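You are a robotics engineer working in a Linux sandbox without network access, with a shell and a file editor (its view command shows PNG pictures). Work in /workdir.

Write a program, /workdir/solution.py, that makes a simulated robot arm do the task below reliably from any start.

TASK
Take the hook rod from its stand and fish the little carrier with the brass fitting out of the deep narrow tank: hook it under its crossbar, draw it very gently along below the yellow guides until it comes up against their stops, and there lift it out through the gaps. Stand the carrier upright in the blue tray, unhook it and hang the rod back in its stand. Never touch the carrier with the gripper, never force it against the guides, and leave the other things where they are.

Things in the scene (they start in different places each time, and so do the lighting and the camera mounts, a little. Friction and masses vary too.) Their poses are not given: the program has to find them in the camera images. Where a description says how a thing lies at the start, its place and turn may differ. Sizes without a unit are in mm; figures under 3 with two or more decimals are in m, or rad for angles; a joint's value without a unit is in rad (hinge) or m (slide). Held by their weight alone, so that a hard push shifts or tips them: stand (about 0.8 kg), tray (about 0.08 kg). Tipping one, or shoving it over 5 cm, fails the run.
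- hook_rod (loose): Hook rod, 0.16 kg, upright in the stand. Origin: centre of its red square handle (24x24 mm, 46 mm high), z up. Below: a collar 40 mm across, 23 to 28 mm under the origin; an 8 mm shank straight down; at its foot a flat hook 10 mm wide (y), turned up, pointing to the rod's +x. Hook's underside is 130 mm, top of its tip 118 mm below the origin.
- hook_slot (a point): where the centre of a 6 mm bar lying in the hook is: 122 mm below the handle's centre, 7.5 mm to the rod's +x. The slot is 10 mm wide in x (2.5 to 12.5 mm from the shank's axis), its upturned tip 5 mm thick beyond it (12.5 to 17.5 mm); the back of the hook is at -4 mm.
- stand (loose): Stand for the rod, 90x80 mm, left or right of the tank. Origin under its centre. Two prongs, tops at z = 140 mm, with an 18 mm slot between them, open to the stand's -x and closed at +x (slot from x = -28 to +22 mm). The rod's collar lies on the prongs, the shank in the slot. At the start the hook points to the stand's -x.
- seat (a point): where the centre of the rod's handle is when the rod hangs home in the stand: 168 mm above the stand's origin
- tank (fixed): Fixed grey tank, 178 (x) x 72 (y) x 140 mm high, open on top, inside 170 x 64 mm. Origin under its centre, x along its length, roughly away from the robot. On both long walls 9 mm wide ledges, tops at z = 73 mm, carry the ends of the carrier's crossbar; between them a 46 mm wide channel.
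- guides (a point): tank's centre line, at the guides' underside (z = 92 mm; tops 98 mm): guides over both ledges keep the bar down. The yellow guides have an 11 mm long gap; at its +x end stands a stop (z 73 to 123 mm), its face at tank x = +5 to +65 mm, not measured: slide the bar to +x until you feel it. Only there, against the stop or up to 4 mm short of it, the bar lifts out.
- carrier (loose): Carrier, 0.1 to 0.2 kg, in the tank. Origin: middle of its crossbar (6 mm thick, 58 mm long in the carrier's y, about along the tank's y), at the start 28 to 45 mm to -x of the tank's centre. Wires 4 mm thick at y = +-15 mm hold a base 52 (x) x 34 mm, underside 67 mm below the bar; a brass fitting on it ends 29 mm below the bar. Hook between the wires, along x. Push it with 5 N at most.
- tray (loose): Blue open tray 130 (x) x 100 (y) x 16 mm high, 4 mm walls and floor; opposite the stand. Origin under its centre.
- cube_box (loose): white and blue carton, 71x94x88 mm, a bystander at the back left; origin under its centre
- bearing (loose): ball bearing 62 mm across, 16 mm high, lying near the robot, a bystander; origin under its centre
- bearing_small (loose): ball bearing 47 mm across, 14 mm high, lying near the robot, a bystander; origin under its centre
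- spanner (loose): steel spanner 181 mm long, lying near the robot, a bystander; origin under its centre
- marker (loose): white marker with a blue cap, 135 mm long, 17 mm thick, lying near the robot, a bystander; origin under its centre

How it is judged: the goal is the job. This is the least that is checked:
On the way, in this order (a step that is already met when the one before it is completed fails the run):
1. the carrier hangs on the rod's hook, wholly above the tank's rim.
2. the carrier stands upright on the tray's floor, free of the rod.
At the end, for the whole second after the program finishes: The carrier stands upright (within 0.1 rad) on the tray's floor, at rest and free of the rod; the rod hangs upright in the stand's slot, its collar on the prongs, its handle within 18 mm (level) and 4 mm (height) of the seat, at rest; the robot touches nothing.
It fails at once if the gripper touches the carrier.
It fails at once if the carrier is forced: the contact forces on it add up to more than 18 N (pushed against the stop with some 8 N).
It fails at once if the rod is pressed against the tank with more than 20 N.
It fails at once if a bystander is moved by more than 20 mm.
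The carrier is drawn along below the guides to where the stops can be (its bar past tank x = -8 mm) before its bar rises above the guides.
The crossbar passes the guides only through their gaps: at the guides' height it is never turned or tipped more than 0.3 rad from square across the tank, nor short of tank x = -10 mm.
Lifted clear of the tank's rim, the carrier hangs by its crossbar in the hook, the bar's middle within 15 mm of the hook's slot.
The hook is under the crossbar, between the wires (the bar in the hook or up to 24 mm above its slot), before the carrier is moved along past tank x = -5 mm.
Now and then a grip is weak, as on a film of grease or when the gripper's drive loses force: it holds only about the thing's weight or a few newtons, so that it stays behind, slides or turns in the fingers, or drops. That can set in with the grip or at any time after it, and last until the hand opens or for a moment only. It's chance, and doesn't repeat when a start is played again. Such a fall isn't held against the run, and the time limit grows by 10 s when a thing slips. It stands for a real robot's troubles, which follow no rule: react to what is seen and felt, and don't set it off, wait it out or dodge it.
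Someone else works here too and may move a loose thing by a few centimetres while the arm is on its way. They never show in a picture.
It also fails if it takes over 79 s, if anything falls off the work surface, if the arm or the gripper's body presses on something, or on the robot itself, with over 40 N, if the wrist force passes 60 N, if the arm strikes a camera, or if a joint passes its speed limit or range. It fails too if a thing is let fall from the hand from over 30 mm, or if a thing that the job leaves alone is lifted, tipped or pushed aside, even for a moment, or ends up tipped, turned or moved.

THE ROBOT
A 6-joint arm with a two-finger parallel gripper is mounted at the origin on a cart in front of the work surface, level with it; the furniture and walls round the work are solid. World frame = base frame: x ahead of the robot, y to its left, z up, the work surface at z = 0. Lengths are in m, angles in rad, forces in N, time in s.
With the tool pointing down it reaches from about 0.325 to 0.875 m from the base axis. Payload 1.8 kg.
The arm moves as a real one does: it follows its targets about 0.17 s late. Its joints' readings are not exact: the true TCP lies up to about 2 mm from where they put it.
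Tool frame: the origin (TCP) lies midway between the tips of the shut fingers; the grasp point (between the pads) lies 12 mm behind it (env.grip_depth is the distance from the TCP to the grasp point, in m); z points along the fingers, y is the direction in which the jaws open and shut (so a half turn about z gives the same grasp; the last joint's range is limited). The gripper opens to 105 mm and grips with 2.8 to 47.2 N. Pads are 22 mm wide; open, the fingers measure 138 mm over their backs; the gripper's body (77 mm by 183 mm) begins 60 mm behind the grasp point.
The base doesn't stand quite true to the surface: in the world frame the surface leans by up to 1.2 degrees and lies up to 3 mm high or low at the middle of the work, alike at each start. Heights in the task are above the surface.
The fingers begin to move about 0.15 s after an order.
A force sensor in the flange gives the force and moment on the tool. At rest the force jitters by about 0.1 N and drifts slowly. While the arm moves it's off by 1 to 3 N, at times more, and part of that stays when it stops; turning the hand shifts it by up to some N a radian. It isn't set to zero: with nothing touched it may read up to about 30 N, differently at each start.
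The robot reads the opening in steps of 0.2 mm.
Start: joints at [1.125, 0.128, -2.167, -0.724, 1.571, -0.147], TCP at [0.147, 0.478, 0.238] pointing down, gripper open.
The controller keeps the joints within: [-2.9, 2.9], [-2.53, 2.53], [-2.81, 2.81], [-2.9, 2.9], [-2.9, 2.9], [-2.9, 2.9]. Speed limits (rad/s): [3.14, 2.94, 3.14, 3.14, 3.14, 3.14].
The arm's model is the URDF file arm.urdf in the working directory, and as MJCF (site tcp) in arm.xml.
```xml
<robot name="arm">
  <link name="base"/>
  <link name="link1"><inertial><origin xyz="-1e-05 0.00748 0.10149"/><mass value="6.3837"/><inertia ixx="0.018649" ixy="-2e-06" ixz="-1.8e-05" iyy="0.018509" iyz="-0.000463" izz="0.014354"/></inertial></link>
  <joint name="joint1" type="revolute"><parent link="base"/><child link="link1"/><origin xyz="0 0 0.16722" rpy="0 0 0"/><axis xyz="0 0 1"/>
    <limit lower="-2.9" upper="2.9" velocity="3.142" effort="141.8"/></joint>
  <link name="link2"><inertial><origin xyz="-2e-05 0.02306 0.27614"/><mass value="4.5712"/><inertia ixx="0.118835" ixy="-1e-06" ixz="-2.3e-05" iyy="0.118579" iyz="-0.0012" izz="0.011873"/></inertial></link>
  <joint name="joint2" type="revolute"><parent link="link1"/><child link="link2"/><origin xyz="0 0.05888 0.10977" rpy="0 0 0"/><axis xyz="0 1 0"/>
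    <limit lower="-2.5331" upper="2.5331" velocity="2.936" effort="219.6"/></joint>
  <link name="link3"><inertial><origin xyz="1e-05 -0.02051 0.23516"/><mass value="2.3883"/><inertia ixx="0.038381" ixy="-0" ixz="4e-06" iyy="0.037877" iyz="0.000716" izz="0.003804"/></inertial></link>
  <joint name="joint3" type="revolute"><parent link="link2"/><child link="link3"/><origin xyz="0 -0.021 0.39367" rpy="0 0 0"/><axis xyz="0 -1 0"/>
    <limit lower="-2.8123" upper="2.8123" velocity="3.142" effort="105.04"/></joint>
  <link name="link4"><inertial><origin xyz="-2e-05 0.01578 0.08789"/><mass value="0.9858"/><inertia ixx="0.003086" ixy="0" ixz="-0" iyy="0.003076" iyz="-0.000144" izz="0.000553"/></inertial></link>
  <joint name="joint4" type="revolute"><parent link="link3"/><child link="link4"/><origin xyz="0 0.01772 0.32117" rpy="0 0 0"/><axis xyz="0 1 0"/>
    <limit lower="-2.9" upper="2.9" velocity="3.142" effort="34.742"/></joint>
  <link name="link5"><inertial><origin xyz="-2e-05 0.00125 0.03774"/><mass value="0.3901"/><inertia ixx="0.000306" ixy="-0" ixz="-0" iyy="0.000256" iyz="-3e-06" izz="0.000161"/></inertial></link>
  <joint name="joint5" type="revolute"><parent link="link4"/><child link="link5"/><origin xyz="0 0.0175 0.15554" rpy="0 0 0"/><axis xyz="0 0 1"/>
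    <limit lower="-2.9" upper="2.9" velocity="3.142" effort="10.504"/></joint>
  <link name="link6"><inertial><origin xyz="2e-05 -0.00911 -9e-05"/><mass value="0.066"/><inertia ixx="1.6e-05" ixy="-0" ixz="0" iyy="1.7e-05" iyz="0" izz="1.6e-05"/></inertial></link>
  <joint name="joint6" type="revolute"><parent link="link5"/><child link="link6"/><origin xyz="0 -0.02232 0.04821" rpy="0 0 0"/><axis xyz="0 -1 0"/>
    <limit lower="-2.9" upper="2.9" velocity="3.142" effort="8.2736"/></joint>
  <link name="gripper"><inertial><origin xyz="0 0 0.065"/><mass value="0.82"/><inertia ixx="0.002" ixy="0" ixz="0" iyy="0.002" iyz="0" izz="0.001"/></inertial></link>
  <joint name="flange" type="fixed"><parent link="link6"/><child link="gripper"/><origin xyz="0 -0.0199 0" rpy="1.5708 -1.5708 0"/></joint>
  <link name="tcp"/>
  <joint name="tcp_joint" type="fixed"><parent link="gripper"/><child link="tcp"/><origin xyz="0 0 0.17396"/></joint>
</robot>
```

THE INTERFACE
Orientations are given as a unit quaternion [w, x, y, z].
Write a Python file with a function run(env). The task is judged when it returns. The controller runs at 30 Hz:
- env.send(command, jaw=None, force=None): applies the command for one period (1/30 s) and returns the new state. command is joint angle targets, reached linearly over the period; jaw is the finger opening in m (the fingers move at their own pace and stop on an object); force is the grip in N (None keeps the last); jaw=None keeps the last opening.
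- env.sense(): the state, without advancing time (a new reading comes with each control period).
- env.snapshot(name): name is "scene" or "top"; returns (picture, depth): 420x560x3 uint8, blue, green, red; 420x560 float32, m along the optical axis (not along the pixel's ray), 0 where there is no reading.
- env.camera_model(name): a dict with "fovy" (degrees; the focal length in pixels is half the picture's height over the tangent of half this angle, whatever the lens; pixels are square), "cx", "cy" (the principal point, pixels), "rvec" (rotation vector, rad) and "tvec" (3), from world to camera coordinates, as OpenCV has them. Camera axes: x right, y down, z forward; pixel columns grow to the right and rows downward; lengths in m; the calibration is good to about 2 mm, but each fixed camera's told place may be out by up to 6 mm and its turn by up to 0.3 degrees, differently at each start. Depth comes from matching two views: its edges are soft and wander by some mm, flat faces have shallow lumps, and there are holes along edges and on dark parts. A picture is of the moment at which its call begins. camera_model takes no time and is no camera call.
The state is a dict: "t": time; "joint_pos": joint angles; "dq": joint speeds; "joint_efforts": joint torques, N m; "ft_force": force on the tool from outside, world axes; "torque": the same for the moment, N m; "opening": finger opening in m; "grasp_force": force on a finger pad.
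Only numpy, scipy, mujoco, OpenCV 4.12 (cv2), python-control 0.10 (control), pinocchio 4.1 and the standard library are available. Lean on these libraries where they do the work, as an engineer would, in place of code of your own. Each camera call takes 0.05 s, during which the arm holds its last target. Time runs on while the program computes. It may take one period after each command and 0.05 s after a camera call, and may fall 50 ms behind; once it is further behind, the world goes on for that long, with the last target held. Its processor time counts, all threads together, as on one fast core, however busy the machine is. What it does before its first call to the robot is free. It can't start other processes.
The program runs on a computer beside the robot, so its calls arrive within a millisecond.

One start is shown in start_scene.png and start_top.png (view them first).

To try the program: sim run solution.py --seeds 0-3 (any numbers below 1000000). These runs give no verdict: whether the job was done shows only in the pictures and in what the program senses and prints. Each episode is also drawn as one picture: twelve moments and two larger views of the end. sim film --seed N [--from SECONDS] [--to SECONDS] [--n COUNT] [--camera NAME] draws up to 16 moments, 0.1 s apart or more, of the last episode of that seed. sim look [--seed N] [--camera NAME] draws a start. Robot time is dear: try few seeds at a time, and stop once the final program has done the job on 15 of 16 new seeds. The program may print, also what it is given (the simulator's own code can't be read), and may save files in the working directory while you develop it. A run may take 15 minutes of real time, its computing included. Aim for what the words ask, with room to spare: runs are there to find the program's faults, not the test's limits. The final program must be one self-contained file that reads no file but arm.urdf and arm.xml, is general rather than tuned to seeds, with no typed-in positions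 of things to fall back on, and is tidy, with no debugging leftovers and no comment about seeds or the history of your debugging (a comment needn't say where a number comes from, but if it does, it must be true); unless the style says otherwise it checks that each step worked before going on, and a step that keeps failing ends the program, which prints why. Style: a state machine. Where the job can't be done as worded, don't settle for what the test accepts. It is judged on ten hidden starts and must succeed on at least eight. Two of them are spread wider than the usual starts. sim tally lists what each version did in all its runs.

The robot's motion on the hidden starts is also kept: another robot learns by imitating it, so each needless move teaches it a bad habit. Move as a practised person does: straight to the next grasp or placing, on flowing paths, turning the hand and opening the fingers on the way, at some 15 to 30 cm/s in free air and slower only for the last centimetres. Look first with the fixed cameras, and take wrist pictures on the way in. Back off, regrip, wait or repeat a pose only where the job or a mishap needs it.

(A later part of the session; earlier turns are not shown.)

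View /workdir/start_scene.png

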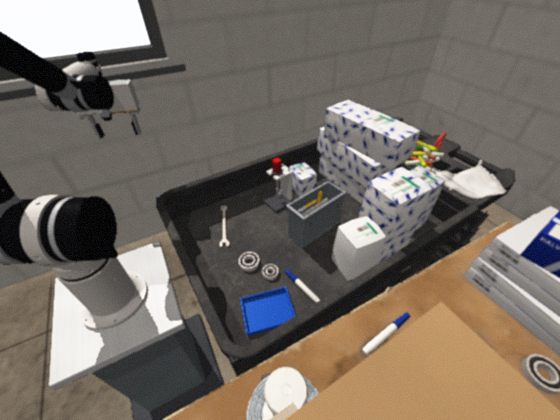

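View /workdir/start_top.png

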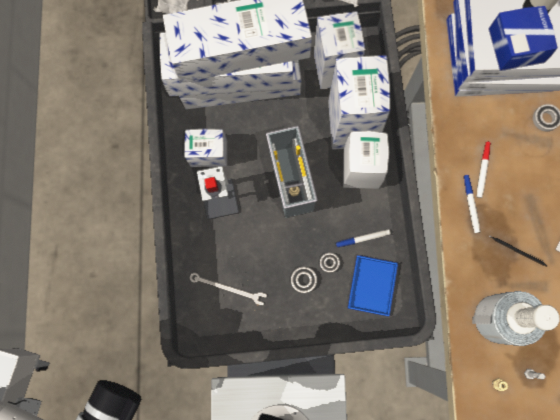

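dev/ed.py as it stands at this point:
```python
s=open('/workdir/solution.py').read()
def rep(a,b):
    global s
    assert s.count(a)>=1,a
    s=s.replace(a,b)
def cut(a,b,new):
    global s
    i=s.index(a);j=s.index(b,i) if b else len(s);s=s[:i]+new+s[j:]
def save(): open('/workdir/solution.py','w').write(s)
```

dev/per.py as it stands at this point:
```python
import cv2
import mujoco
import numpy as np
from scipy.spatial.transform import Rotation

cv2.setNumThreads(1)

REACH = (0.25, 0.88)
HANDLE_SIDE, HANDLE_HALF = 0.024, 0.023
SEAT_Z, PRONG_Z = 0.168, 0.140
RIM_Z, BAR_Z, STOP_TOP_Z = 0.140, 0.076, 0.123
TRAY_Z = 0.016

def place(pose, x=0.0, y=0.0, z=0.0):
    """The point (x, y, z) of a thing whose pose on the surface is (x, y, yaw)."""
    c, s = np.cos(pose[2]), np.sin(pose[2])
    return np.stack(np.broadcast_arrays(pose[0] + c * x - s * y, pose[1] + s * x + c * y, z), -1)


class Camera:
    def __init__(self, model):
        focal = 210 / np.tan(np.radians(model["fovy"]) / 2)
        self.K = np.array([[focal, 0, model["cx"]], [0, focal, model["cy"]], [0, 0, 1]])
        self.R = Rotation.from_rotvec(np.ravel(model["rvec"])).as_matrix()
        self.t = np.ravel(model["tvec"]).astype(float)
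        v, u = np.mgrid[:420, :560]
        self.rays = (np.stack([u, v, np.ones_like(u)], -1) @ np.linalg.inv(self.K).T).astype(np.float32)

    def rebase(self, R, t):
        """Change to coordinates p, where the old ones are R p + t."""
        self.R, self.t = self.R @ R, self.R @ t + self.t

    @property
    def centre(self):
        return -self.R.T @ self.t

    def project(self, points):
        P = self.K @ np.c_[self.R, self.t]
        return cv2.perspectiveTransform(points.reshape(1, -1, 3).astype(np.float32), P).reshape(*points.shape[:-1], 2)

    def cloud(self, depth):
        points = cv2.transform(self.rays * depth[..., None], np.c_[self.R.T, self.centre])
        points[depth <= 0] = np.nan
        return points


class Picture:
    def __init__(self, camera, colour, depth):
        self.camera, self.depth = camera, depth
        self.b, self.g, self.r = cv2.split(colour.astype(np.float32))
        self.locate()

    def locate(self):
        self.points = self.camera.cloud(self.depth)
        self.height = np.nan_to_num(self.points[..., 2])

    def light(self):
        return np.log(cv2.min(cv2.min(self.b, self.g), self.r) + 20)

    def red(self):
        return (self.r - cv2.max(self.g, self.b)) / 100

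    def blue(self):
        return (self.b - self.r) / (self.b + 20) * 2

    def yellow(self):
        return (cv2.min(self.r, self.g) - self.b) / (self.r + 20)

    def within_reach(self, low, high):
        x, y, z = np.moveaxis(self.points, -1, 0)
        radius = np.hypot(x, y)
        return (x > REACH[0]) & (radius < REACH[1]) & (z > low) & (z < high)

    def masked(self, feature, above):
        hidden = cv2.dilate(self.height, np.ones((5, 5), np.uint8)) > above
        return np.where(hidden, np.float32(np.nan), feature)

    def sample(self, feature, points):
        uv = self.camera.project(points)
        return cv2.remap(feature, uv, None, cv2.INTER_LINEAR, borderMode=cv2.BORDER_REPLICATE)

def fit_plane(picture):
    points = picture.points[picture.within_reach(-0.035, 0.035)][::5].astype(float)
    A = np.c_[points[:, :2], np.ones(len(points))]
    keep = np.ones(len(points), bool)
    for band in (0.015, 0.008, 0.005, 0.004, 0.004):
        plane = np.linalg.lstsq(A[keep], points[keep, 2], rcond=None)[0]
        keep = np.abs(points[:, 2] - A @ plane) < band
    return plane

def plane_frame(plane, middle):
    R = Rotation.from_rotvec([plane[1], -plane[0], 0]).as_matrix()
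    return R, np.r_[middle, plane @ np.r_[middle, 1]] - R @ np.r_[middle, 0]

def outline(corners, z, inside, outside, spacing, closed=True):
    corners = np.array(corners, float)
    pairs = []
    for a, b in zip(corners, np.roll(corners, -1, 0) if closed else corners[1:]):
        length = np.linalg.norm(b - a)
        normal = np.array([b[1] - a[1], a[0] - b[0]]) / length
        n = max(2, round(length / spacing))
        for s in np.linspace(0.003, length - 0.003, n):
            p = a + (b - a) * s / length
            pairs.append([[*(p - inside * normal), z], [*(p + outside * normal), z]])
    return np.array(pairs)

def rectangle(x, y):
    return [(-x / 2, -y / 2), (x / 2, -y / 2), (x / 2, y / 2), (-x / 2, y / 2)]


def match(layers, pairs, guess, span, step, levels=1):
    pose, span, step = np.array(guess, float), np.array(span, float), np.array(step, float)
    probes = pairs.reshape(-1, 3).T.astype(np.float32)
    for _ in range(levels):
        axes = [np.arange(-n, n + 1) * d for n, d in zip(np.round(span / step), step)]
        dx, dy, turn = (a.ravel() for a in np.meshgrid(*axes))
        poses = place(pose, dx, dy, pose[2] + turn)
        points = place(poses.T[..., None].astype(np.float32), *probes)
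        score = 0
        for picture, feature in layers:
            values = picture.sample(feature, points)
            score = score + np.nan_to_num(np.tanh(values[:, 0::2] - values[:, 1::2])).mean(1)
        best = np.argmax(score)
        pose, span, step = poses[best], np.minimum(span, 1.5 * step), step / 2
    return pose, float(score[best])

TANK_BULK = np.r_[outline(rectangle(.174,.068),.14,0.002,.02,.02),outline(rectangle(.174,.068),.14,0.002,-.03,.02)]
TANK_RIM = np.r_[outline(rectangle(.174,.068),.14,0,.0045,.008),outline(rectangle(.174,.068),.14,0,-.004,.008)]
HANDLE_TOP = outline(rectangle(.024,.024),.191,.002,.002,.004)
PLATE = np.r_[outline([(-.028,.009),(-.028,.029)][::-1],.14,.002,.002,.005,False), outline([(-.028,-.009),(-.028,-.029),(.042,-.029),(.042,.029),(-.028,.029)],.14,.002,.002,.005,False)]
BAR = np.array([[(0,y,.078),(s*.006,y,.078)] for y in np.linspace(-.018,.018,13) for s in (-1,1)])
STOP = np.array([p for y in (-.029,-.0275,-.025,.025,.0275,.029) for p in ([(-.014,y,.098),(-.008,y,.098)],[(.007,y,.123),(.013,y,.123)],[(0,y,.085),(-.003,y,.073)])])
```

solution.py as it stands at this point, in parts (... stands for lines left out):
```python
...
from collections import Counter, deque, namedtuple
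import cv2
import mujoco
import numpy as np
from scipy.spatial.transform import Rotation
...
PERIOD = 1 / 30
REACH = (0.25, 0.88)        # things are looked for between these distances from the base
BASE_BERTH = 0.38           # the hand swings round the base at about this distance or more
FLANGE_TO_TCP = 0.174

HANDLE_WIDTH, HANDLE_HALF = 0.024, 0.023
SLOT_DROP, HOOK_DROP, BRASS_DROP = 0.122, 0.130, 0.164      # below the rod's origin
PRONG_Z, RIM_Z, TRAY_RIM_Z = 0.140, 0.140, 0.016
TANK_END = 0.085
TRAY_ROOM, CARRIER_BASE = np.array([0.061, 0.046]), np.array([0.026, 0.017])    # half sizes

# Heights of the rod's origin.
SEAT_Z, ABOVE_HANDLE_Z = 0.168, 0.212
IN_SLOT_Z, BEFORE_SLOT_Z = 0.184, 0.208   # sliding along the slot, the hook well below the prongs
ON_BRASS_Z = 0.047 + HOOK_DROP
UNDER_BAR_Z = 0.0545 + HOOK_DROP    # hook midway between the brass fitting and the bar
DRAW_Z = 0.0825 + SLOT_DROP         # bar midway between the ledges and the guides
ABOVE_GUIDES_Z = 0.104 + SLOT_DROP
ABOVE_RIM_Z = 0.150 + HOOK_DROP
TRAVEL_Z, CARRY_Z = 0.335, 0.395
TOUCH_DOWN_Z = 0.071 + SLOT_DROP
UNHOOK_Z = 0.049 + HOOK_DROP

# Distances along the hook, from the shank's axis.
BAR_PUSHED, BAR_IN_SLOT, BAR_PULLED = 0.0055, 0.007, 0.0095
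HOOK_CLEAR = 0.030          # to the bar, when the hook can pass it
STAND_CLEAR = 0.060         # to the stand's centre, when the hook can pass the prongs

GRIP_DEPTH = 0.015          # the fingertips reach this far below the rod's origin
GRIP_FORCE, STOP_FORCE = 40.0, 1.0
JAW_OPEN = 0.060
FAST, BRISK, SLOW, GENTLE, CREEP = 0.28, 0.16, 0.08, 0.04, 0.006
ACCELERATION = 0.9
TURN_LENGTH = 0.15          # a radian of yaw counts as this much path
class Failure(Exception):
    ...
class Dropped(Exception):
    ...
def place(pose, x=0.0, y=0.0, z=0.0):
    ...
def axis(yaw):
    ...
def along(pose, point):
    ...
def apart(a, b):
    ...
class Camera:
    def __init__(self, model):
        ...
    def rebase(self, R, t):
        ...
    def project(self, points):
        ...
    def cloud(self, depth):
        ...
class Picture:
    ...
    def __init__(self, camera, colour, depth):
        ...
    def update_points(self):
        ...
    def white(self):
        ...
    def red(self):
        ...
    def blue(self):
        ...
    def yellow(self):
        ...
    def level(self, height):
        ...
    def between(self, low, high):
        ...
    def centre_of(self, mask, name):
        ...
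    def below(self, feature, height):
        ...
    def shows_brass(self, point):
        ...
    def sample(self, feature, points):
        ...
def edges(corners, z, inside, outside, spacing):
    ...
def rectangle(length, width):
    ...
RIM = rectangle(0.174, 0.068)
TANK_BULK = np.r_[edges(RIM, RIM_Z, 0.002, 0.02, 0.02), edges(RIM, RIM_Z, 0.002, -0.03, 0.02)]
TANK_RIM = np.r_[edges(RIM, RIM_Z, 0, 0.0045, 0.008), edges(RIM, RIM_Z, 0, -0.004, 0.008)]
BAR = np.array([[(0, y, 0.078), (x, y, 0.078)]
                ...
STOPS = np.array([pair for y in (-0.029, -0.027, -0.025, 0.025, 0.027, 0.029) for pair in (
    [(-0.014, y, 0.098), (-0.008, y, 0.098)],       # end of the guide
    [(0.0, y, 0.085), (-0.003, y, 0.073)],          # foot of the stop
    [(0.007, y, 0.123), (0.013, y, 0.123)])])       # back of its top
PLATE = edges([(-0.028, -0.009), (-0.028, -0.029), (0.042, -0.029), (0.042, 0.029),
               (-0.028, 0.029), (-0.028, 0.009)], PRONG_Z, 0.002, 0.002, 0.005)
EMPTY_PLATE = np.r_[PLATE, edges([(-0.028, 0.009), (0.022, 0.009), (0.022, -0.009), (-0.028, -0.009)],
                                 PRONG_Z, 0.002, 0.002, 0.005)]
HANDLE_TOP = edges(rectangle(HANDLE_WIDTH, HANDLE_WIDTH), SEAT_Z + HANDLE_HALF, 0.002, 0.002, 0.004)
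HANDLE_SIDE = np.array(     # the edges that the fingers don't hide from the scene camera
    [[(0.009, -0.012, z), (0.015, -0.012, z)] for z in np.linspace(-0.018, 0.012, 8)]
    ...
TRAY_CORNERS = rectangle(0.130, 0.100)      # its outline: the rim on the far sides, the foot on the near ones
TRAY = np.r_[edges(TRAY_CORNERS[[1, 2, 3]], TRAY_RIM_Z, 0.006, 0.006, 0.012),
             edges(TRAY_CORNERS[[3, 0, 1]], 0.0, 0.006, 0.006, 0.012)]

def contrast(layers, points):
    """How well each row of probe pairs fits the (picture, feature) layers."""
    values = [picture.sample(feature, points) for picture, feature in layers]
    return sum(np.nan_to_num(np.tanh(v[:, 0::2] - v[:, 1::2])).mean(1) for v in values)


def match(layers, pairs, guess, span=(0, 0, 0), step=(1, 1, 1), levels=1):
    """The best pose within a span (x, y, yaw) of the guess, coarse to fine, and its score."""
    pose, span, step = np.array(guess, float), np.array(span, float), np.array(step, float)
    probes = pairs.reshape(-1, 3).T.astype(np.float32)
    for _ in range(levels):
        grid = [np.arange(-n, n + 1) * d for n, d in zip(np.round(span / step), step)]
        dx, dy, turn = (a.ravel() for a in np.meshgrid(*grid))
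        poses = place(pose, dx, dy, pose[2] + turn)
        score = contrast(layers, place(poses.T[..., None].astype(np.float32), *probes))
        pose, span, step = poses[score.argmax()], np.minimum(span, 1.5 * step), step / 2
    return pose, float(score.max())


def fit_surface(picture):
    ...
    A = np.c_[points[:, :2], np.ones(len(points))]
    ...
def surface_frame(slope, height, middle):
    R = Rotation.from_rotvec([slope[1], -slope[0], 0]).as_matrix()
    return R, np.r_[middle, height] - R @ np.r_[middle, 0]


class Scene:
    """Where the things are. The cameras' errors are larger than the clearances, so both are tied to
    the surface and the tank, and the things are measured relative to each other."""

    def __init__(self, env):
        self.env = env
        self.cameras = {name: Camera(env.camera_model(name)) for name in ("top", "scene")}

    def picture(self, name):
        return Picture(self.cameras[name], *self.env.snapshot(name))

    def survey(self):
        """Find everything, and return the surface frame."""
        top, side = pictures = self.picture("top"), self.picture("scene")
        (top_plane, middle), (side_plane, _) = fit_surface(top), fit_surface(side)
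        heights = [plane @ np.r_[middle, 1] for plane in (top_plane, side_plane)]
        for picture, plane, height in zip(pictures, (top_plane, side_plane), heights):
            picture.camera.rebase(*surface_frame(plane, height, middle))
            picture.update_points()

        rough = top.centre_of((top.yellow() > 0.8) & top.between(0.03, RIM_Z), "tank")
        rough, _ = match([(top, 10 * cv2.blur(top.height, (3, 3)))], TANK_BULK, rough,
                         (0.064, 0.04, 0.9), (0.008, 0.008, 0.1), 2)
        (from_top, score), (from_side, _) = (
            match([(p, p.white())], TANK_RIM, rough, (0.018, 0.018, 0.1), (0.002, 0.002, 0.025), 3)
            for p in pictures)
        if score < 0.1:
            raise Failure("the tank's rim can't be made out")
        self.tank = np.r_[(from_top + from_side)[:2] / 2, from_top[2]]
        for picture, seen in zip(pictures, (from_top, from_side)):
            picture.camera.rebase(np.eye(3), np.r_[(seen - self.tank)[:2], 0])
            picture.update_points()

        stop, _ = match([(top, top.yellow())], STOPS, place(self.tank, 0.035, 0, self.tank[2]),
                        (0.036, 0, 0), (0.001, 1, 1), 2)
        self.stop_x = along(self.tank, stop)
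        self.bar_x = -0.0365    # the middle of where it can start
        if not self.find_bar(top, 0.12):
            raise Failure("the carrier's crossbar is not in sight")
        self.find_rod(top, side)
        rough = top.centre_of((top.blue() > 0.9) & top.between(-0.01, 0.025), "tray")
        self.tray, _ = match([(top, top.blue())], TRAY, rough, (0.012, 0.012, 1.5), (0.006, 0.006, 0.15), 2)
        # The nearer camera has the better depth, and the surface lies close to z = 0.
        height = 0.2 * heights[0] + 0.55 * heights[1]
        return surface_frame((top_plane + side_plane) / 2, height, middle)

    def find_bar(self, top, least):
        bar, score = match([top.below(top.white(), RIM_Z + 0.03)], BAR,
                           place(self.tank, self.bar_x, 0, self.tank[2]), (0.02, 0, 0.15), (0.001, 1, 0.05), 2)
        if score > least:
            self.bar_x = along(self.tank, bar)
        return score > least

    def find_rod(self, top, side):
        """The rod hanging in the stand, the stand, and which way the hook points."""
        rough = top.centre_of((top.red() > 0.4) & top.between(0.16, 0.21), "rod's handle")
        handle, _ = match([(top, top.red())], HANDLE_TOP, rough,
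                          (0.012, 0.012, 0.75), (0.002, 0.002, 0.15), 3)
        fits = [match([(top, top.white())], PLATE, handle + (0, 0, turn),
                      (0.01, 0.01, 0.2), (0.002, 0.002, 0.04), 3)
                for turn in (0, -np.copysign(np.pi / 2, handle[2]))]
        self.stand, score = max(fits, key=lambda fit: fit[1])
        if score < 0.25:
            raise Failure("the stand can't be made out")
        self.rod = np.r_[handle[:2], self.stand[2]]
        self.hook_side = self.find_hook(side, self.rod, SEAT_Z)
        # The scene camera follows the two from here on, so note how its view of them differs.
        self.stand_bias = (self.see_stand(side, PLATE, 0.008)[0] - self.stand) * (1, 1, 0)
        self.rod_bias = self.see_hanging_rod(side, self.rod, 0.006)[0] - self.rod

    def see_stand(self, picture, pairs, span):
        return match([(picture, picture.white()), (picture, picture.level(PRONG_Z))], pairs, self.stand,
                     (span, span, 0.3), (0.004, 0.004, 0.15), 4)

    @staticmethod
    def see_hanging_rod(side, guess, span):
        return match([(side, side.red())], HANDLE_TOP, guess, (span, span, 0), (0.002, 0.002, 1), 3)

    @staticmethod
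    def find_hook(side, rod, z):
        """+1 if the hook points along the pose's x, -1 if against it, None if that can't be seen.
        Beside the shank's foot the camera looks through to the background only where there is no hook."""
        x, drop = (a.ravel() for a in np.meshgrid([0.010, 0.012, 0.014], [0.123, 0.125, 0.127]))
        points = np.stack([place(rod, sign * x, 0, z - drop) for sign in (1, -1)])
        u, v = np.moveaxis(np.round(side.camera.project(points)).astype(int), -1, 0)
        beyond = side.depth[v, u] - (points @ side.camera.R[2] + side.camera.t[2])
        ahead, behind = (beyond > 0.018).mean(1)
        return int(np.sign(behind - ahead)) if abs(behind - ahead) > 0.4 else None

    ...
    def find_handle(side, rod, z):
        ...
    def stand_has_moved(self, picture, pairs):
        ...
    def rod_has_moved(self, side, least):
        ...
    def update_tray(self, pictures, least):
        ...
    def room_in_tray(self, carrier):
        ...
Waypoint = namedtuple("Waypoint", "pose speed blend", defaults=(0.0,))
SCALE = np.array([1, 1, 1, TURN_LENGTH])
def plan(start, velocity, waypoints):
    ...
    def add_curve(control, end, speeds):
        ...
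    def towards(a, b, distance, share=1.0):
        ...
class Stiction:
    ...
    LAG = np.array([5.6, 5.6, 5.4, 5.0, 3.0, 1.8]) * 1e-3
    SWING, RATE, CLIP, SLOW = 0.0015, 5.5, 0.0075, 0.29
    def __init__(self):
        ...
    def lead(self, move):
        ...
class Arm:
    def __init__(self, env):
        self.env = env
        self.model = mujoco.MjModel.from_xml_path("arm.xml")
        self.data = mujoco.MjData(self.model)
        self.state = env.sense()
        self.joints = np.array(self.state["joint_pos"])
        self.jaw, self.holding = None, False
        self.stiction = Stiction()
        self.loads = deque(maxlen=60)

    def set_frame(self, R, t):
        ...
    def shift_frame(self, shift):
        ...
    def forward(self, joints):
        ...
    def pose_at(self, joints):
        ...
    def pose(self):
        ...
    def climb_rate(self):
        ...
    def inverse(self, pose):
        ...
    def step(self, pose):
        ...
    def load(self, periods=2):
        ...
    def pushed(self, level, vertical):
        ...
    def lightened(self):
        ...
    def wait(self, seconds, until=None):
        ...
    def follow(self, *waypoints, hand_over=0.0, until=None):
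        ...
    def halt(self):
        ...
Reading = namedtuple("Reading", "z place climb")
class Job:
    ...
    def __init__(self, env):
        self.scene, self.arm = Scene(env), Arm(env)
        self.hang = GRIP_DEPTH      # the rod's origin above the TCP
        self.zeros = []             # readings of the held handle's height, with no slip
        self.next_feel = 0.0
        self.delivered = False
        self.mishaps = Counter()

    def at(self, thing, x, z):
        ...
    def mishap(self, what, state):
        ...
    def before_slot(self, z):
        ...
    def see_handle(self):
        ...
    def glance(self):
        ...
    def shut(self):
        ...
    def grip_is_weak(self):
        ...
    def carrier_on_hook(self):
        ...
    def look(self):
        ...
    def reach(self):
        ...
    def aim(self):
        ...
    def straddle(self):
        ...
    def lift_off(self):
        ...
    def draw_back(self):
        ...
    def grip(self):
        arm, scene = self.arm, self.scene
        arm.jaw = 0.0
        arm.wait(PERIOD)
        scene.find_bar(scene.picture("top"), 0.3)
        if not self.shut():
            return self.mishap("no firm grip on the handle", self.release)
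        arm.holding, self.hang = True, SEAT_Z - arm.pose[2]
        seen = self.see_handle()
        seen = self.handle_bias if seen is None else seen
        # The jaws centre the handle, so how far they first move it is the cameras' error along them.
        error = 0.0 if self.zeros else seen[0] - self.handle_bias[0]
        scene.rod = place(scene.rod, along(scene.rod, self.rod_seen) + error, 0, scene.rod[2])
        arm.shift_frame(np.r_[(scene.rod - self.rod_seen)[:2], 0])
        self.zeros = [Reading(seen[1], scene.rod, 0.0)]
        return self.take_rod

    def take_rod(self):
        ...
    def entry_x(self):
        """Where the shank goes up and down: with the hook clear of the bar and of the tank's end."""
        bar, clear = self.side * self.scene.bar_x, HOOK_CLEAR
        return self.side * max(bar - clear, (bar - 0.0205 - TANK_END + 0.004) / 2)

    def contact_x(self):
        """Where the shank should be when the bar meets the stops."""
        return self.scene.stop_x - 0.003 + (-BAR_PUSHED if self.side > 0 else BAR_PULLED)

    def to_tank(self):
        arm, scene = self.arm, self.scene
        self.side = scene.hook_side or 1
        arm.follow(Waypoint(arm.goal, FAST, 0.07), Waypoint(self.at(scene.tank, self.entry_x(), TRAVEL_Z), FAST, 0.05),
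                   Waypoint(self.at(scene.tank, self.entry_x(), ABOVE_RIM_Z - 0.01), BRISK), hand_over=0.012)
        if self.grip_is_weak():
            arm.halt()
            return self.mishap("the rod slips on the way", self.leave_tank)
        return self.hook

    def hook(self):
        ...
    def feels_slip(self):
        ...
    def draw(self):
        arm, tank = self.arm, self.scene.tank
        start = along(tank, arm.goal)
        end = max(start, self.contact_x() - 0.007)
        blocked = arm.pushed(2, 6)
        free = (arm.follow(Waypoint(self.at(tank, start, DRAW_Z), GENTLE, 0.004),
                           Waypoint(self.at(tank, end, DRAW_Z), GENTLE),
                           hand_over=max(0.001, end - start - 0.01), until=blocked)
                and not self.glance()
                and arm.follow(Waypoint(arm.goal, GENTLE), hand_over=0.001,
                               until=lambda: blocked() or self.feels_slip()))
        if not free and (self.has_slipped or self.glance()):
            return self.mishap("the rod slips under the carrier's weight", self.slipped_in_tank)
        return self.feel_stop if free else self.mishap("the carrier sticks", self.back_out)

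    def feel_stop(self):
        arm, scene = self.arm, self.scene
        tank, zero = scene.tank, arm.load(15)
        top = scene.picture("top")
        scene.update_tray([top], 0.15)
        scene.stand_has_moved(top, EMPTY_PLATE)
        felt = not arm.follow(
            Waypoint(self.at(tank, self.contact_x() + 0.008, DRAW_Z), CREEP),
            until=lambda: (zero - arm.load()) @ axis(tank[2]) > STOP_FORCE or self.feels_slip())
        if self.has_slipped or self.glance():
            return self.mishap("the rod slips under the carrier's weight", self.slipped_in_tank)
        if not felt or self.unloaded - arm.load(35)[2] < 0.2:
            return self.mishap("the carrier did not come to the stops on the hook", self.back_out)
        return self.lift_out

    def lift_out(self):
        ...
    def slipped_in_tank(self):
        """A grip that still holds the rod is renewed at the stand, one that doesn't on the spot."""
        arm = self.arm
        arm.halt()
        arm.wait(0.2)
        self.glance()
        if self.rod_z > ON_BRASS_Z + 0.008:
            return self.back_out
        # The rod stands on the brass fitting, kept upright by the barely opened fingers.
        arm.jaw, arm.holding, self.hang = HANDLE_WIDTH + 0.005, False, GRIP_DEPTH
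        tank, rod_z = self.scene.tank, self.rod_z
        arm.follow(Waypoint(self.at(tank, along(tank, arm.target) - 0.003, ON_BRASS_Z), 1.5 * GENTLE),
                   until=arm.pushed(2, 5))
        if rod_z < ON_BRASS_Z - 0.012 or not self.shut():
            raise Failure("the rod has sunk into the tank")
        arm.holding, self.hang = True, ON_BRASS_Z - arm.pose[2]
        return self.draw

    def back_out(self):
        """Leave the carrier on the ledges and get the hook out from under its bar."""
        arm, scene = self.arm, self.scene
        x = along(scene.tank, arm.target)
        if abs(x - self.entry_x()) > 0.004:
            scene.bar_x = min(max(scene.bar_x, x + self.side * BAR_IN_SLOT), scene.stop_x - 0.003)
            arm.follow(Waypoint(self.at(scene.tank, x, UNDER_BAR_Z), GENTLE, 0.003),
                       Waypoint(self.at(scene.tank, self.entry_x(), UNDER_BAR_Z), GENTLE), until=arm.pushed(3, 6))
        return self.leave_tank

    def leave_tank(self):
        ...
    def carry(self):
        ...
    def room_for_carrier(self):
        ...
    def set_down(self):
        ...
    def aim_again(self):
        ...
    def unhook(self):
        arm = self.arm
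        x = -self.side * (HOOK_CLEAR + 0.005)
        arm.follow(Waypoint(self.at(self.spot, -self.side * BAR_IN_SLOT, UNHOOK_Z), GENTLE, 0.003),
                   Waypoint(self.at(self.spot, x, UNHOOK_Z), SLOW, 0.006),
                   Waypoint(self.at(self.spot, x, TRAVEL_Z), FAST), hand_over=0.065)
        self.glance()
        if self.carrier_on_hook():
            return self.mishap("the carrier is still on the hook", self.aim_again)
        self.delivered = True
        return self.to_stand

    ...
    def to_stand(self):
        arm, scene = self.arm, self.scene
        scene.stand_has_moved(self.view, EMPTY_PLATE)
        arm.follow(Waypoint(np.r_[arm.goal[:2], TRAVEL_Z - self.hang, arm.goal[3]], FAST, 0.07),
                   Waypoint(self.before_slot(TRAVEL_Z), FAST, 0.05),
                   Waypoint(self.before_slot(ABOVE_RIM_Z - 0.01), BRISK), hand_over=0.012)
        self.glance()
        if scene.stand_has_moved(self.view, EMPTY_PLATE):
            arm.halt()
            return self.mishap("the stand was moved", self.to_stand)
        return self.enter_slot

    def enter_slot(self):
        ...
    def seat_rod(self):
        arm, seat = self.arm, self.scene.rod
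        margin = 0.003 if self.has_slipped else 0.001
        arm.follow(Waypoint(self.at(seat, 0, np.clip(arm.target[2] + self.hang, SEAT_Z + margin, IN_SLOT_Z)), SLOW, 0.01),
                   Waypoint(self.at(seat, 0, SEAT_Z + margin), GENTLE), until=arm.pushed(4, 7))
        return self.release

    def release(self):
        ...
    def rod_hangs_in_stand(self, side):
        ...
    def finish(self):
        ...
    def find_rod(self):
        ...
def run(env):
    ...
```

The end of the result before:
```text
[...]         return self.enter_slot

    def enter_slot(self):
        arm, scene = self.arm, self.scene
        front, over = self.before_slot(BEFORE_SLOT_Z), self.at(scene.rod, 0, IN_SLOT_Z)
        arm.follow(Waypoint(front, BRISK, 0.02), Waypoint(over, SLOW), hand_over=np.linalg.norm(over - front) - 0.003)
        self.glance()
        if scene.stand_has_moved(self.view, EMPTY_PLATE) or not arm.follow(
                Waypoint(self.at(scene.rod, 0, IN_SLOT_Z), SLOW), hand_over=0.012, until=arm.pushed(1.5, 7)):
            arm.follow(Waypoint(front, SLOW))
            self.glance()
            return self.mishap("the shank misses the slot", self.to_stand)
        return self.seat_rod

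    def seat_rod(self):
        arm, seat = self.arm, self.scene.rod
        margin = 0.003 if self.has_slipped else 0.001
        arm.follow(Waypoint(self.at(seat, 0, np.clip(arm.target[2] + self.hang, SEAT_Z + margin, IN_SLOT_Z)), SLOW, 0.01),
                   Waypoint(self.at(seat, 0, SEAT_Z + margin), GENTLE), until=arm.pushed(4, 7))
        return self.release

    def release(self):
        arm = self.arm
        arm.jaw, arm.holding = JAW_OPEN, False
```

```bash
cd /workdir/dev; python - <<'E'
from ed import *
rep("TRAVEL_Z), FAST), hand_over=0.065)","TRAVEL_Z), FAST), hand_over=0.045)")
rep("                and not self.glance()\n","                and not self.grip_is_weak()\n")
rep("(self.has_slipped or self.glance())","(self.has_slipped or self.grip_is_weak())")
rep("if self.has_slipped or self.glance():","if self.has_slipped or self.grip_is_weak():")
rep("def match(layers, pairs, guess, span=(0, 0, 0), step=(1, 1, 1), levels=1):","def match(layers, pairs, guess, span, step, levels=1):")
rep('''        bar, clear = self.side * self.scene.bar_x, HOOK_CLEAR
        return self.side * max(bar - clear, (bar - 0.0205 - TANK_END + 0.004) / 2)
''','''        bar = self.side * self.scene.bar_x
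        midway = (bar - BAR_RADIUS - HOOK_TIP - TANK_END + HOOK_BACK) / 2
        return self.side * max(bar - HOOK_CLEAR, midway)
''')
rep("self.scene.stop_x - 0.003 + (","self.scene.stop_x - BAR_RADIUS + (");rep("scene.stop_x - 0.003)","scene.stop_x - BAR_RADIUS)")
rep("TANK_END = 0.085\n","TANK_END, BAR_RADIUS = 0.085, 0.003\nBAR_START = -0.0365         # the middle of the range in which the bar is searched for at first\n")
rep("        self.bar_x = -0.0365    # the middle of where it can start\n","        self.bar_x = BAR_START\n")
rep("BAR_PUSHED, BAR_IN_SLOT,","HOOK_BACK, HOOK_TIP = 0.004, 0.0175\nBAR_PUSHED, BAR_IN_SLOT,")
rep("self.find_hook(side, self.rod, SEAT_Z)","self.find_hook(side, self.rod)");rep("def find_hook(side, rod, z):","def find_hook(side, rod):");rep("sign * x, 0, z - drop)","sign * x, 0, SEAT_Z - drop)")
rep('''        self.cameras = {name: Camera(env.camera_model(name)) for name in ("top", "scene")}
''','''        self.cameras = {name: Camera(env.camera_model(name)) for name in ("top", "scene")}
        self.tank = self.stand = self.tray = None
        self.rod = None                     # its place in the stand, with the stand's yaw
        self.bar_x = self.stop_x = None     # along the tank
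        self.hook_side = self.stand_bias = self.rod_bias = None
''')
cut("        self.zeros = []  ","        self.mishaps = Counter()",'''        self.side = None            # +1 with the hook pointing along the hand's yaw, -1 against it
        self.handle_bias = None     # what the scene camera reads for a handle that is in its place
        self.zeros = []             # readings of the held handle's height, with no slip
        self.has_slipped = False    # since the fingers last shut
        self.next_feel = 0.0        # no glance on account of the weight before this time
        self.view = self.rod_seen = self.rod_z = None   # the last glance, and where the rod was then
        self.unloaded = None        # the vertical force with the hook empty
        self.spot = None            # the pose in which the carrier is set down
        self.delivered = False
''')
rep('''        self.jaw, self.holding = None, False
''','''        self.R = self.t = None      # the surface frame in the world
        self.target = self.velocity = self.goal = None
        self.jaw, self.holding = None, False
''')
rep('''        self.side = scene.hook_side or 1
        arm.follow(Waypoint(arm.goal, FAST, 0.07), Waypoint(self.at(scene.tank, self.entry_x(), TRAVEL_Z), FAST, 0.05),
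                   Waypoint(self.at(scene.tank, self.entry_x(), ABOVE_RIM_Z - 0.01), BRISK), hand_over=0.012)
''','''        self.side = scene.hook_side or 1    # unless seen otherwise, towards the closed end of the slot
        entry = self.entry_x()
        arm.follow(Waypoint(arm.goal, FAST, 0.07), Waypoint(self.at(scene.tank, entry, TRAVEL_Z), FAST, 0.05),
                   Waypoint(self.at(scene.tank, entry, HOOK_AT_RIM_Z), BRISK), hand_over=0.012)
''')
rep("ABOVE_RIM_Z - 0.01","HOOK_AT_RIM_Z");rep("ABOVE_RIM_Z = 0.150 + HOOK_DROP","HOOK_AT_RIM_Z = RIM_Z + HOOK_DROP")
cut("        margin = 0.003 if","        return self.release",'''        down = SEAT_Z + (0.003 if self.has_slipped else 0.001)
        over = np.clip(arm.target[2] + self.hang, down, IN_SLOT_Z)
        arm.follow(Waypoint(self.at(seat, 0, over), SLOW, 0.01), Waypoint(self.at(seat, 0, down), GENTLE),
                   until=arm.pushed(4, 7))
''')
rep('''        tank, rod_z = self.scene.tank, self.rod_z
        arm.follow(''','''        tank = self.scene.tank
        arm.follow(''')
rep('''        # The rod stands on the brass fitting, kept''','''        if self.rod_z < ON_BRASS_Z - 0.012:
            raise Failure("the rod has sunk into the tank")
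        # The rod stands on the brass fitting, kept''')
rep('''        if rod_z < ON_BRASS_Z - 0.012 or not self.shut():
            raise Failure("the rod has sunk into the tank")''','''        if not self.shut():
            raise Failure("the rod can't be gripped again in the tank")''')
save()
E
cd ..; awk 'length>120{print FILENAME": "FNR}' solution.py; python -m pyflakes solution.py; sim run solution.py --seeds 100-107
```

```text
seed 100: ran (32.7 s, 0.07 s of it while the program computed)
  peaks (forces smoothed over 0.04 s; joint_speed as a share of its limit): {'wrist_N': 5.33, 'joint_speed': 0.4}
  printed:
    17.7 s: the carrier is still on the hook
    25.1 s: the shank misses the slot
    28.0 s: the shank misses the slot
    Stopped in state finish: the carrier is not to be seen standing in the tray.
seed 101: ran (12.33 s, 0.07 s of it while the program computed)
  peaks (forces smoothed over 0.04 s; joint_speed as a share of its limit): {'wrist_N': 43.74, 'joint_speed': 0.32}
  printed:
    9.1 s: the rod slips under the carrier's weight
    Stopped in state leave_tank: the hook is caught in the tank.
seed 102: ran (21.91 s, 0.09 s of it while the program computed)
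  peaks (forces smoothed over 0.04 s; joint_speed as a share of its limit): {'wrist_N': 4.64, 'joint_speed': 0.4}; upsets: ['tray was moved 26 mm at 7.1 s']
  printed:
    The carrier stands in the tray and the rod hangs in its stand.
seed 103: ran (22.67 s, 0.09 s of it while the program computed)
  peaks (forces smoothed over 0.04 s; joint_speed as a share of its limit): {'wrist_N': 4.92, 'joint_speed': 0.41}; upsets: ['tray was moved 18 mm at 2.0 s']
  printed:
    The carrier stands in the tray and the rod hangs in its stand.
seed 104: ran (22.0 s, 0.12 s of it while the program computed)
  peaks (forces smoothed over 0.04 s; joint_speed as a share of its limit): {'wrist_N': 15.19, 'joint_speed': 0.4}
  printed:
    The carrier stands in the tray and the rod hangs in its stand.
seed 105: ran (22.08 s, 0.07 s of it while the program computed)
  peaks (forces smoothed over 0.04 s; joint_speed as a share of its limit): {'wrist_N': 4.55, 'joint_speed': 0.4}; upsets: ['tray was moved 29 mm at 15.1 s']
  printed:
    The carrier stands in the tray and the rod hangs in its stand.
seed 106: ran (22.2 s, 0.12 s of it while the program computed)
  peaks (forces smoothed over 0.04 s; joint_speed as a share of its limit): {'wrist_N': 4.48, 'joint_speed': 0.39}
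  printed:
    The carrier stands in the tray and the rod hangs in its stand.
seed 107: ran (21.31 s, 0.09 s of it while the program computed)
  peaks (forces smoothed over 0.04 s; joint_speed as a share of its limit): {'wrist_N': 4.53, 'joint_speed': 0.38}
  printed:
    The carrier stands in the tray and the rod hangs in its stand.
seed 100 drawn, picture: /workdir/pics/film_69_100.png
seed 101 drawn, picture: /workdir/pics/film_69_101.png
seed 102 drawn, picture: /workdir/pics/film_69_102.png
seed 103 drawn, picture: /workdir/pics/film_69_103.png
seed 104 drawn, picture: /workdir/pics/film_69_104.png
seed 105 drawn, picture: /workdir/pics/film_69_105.png
seed 106 drawn, picture: /workdir/pics/film_69_106.png
seed 107 drawn, picture: /workdir/pics/film_69_107.png
8 run
```

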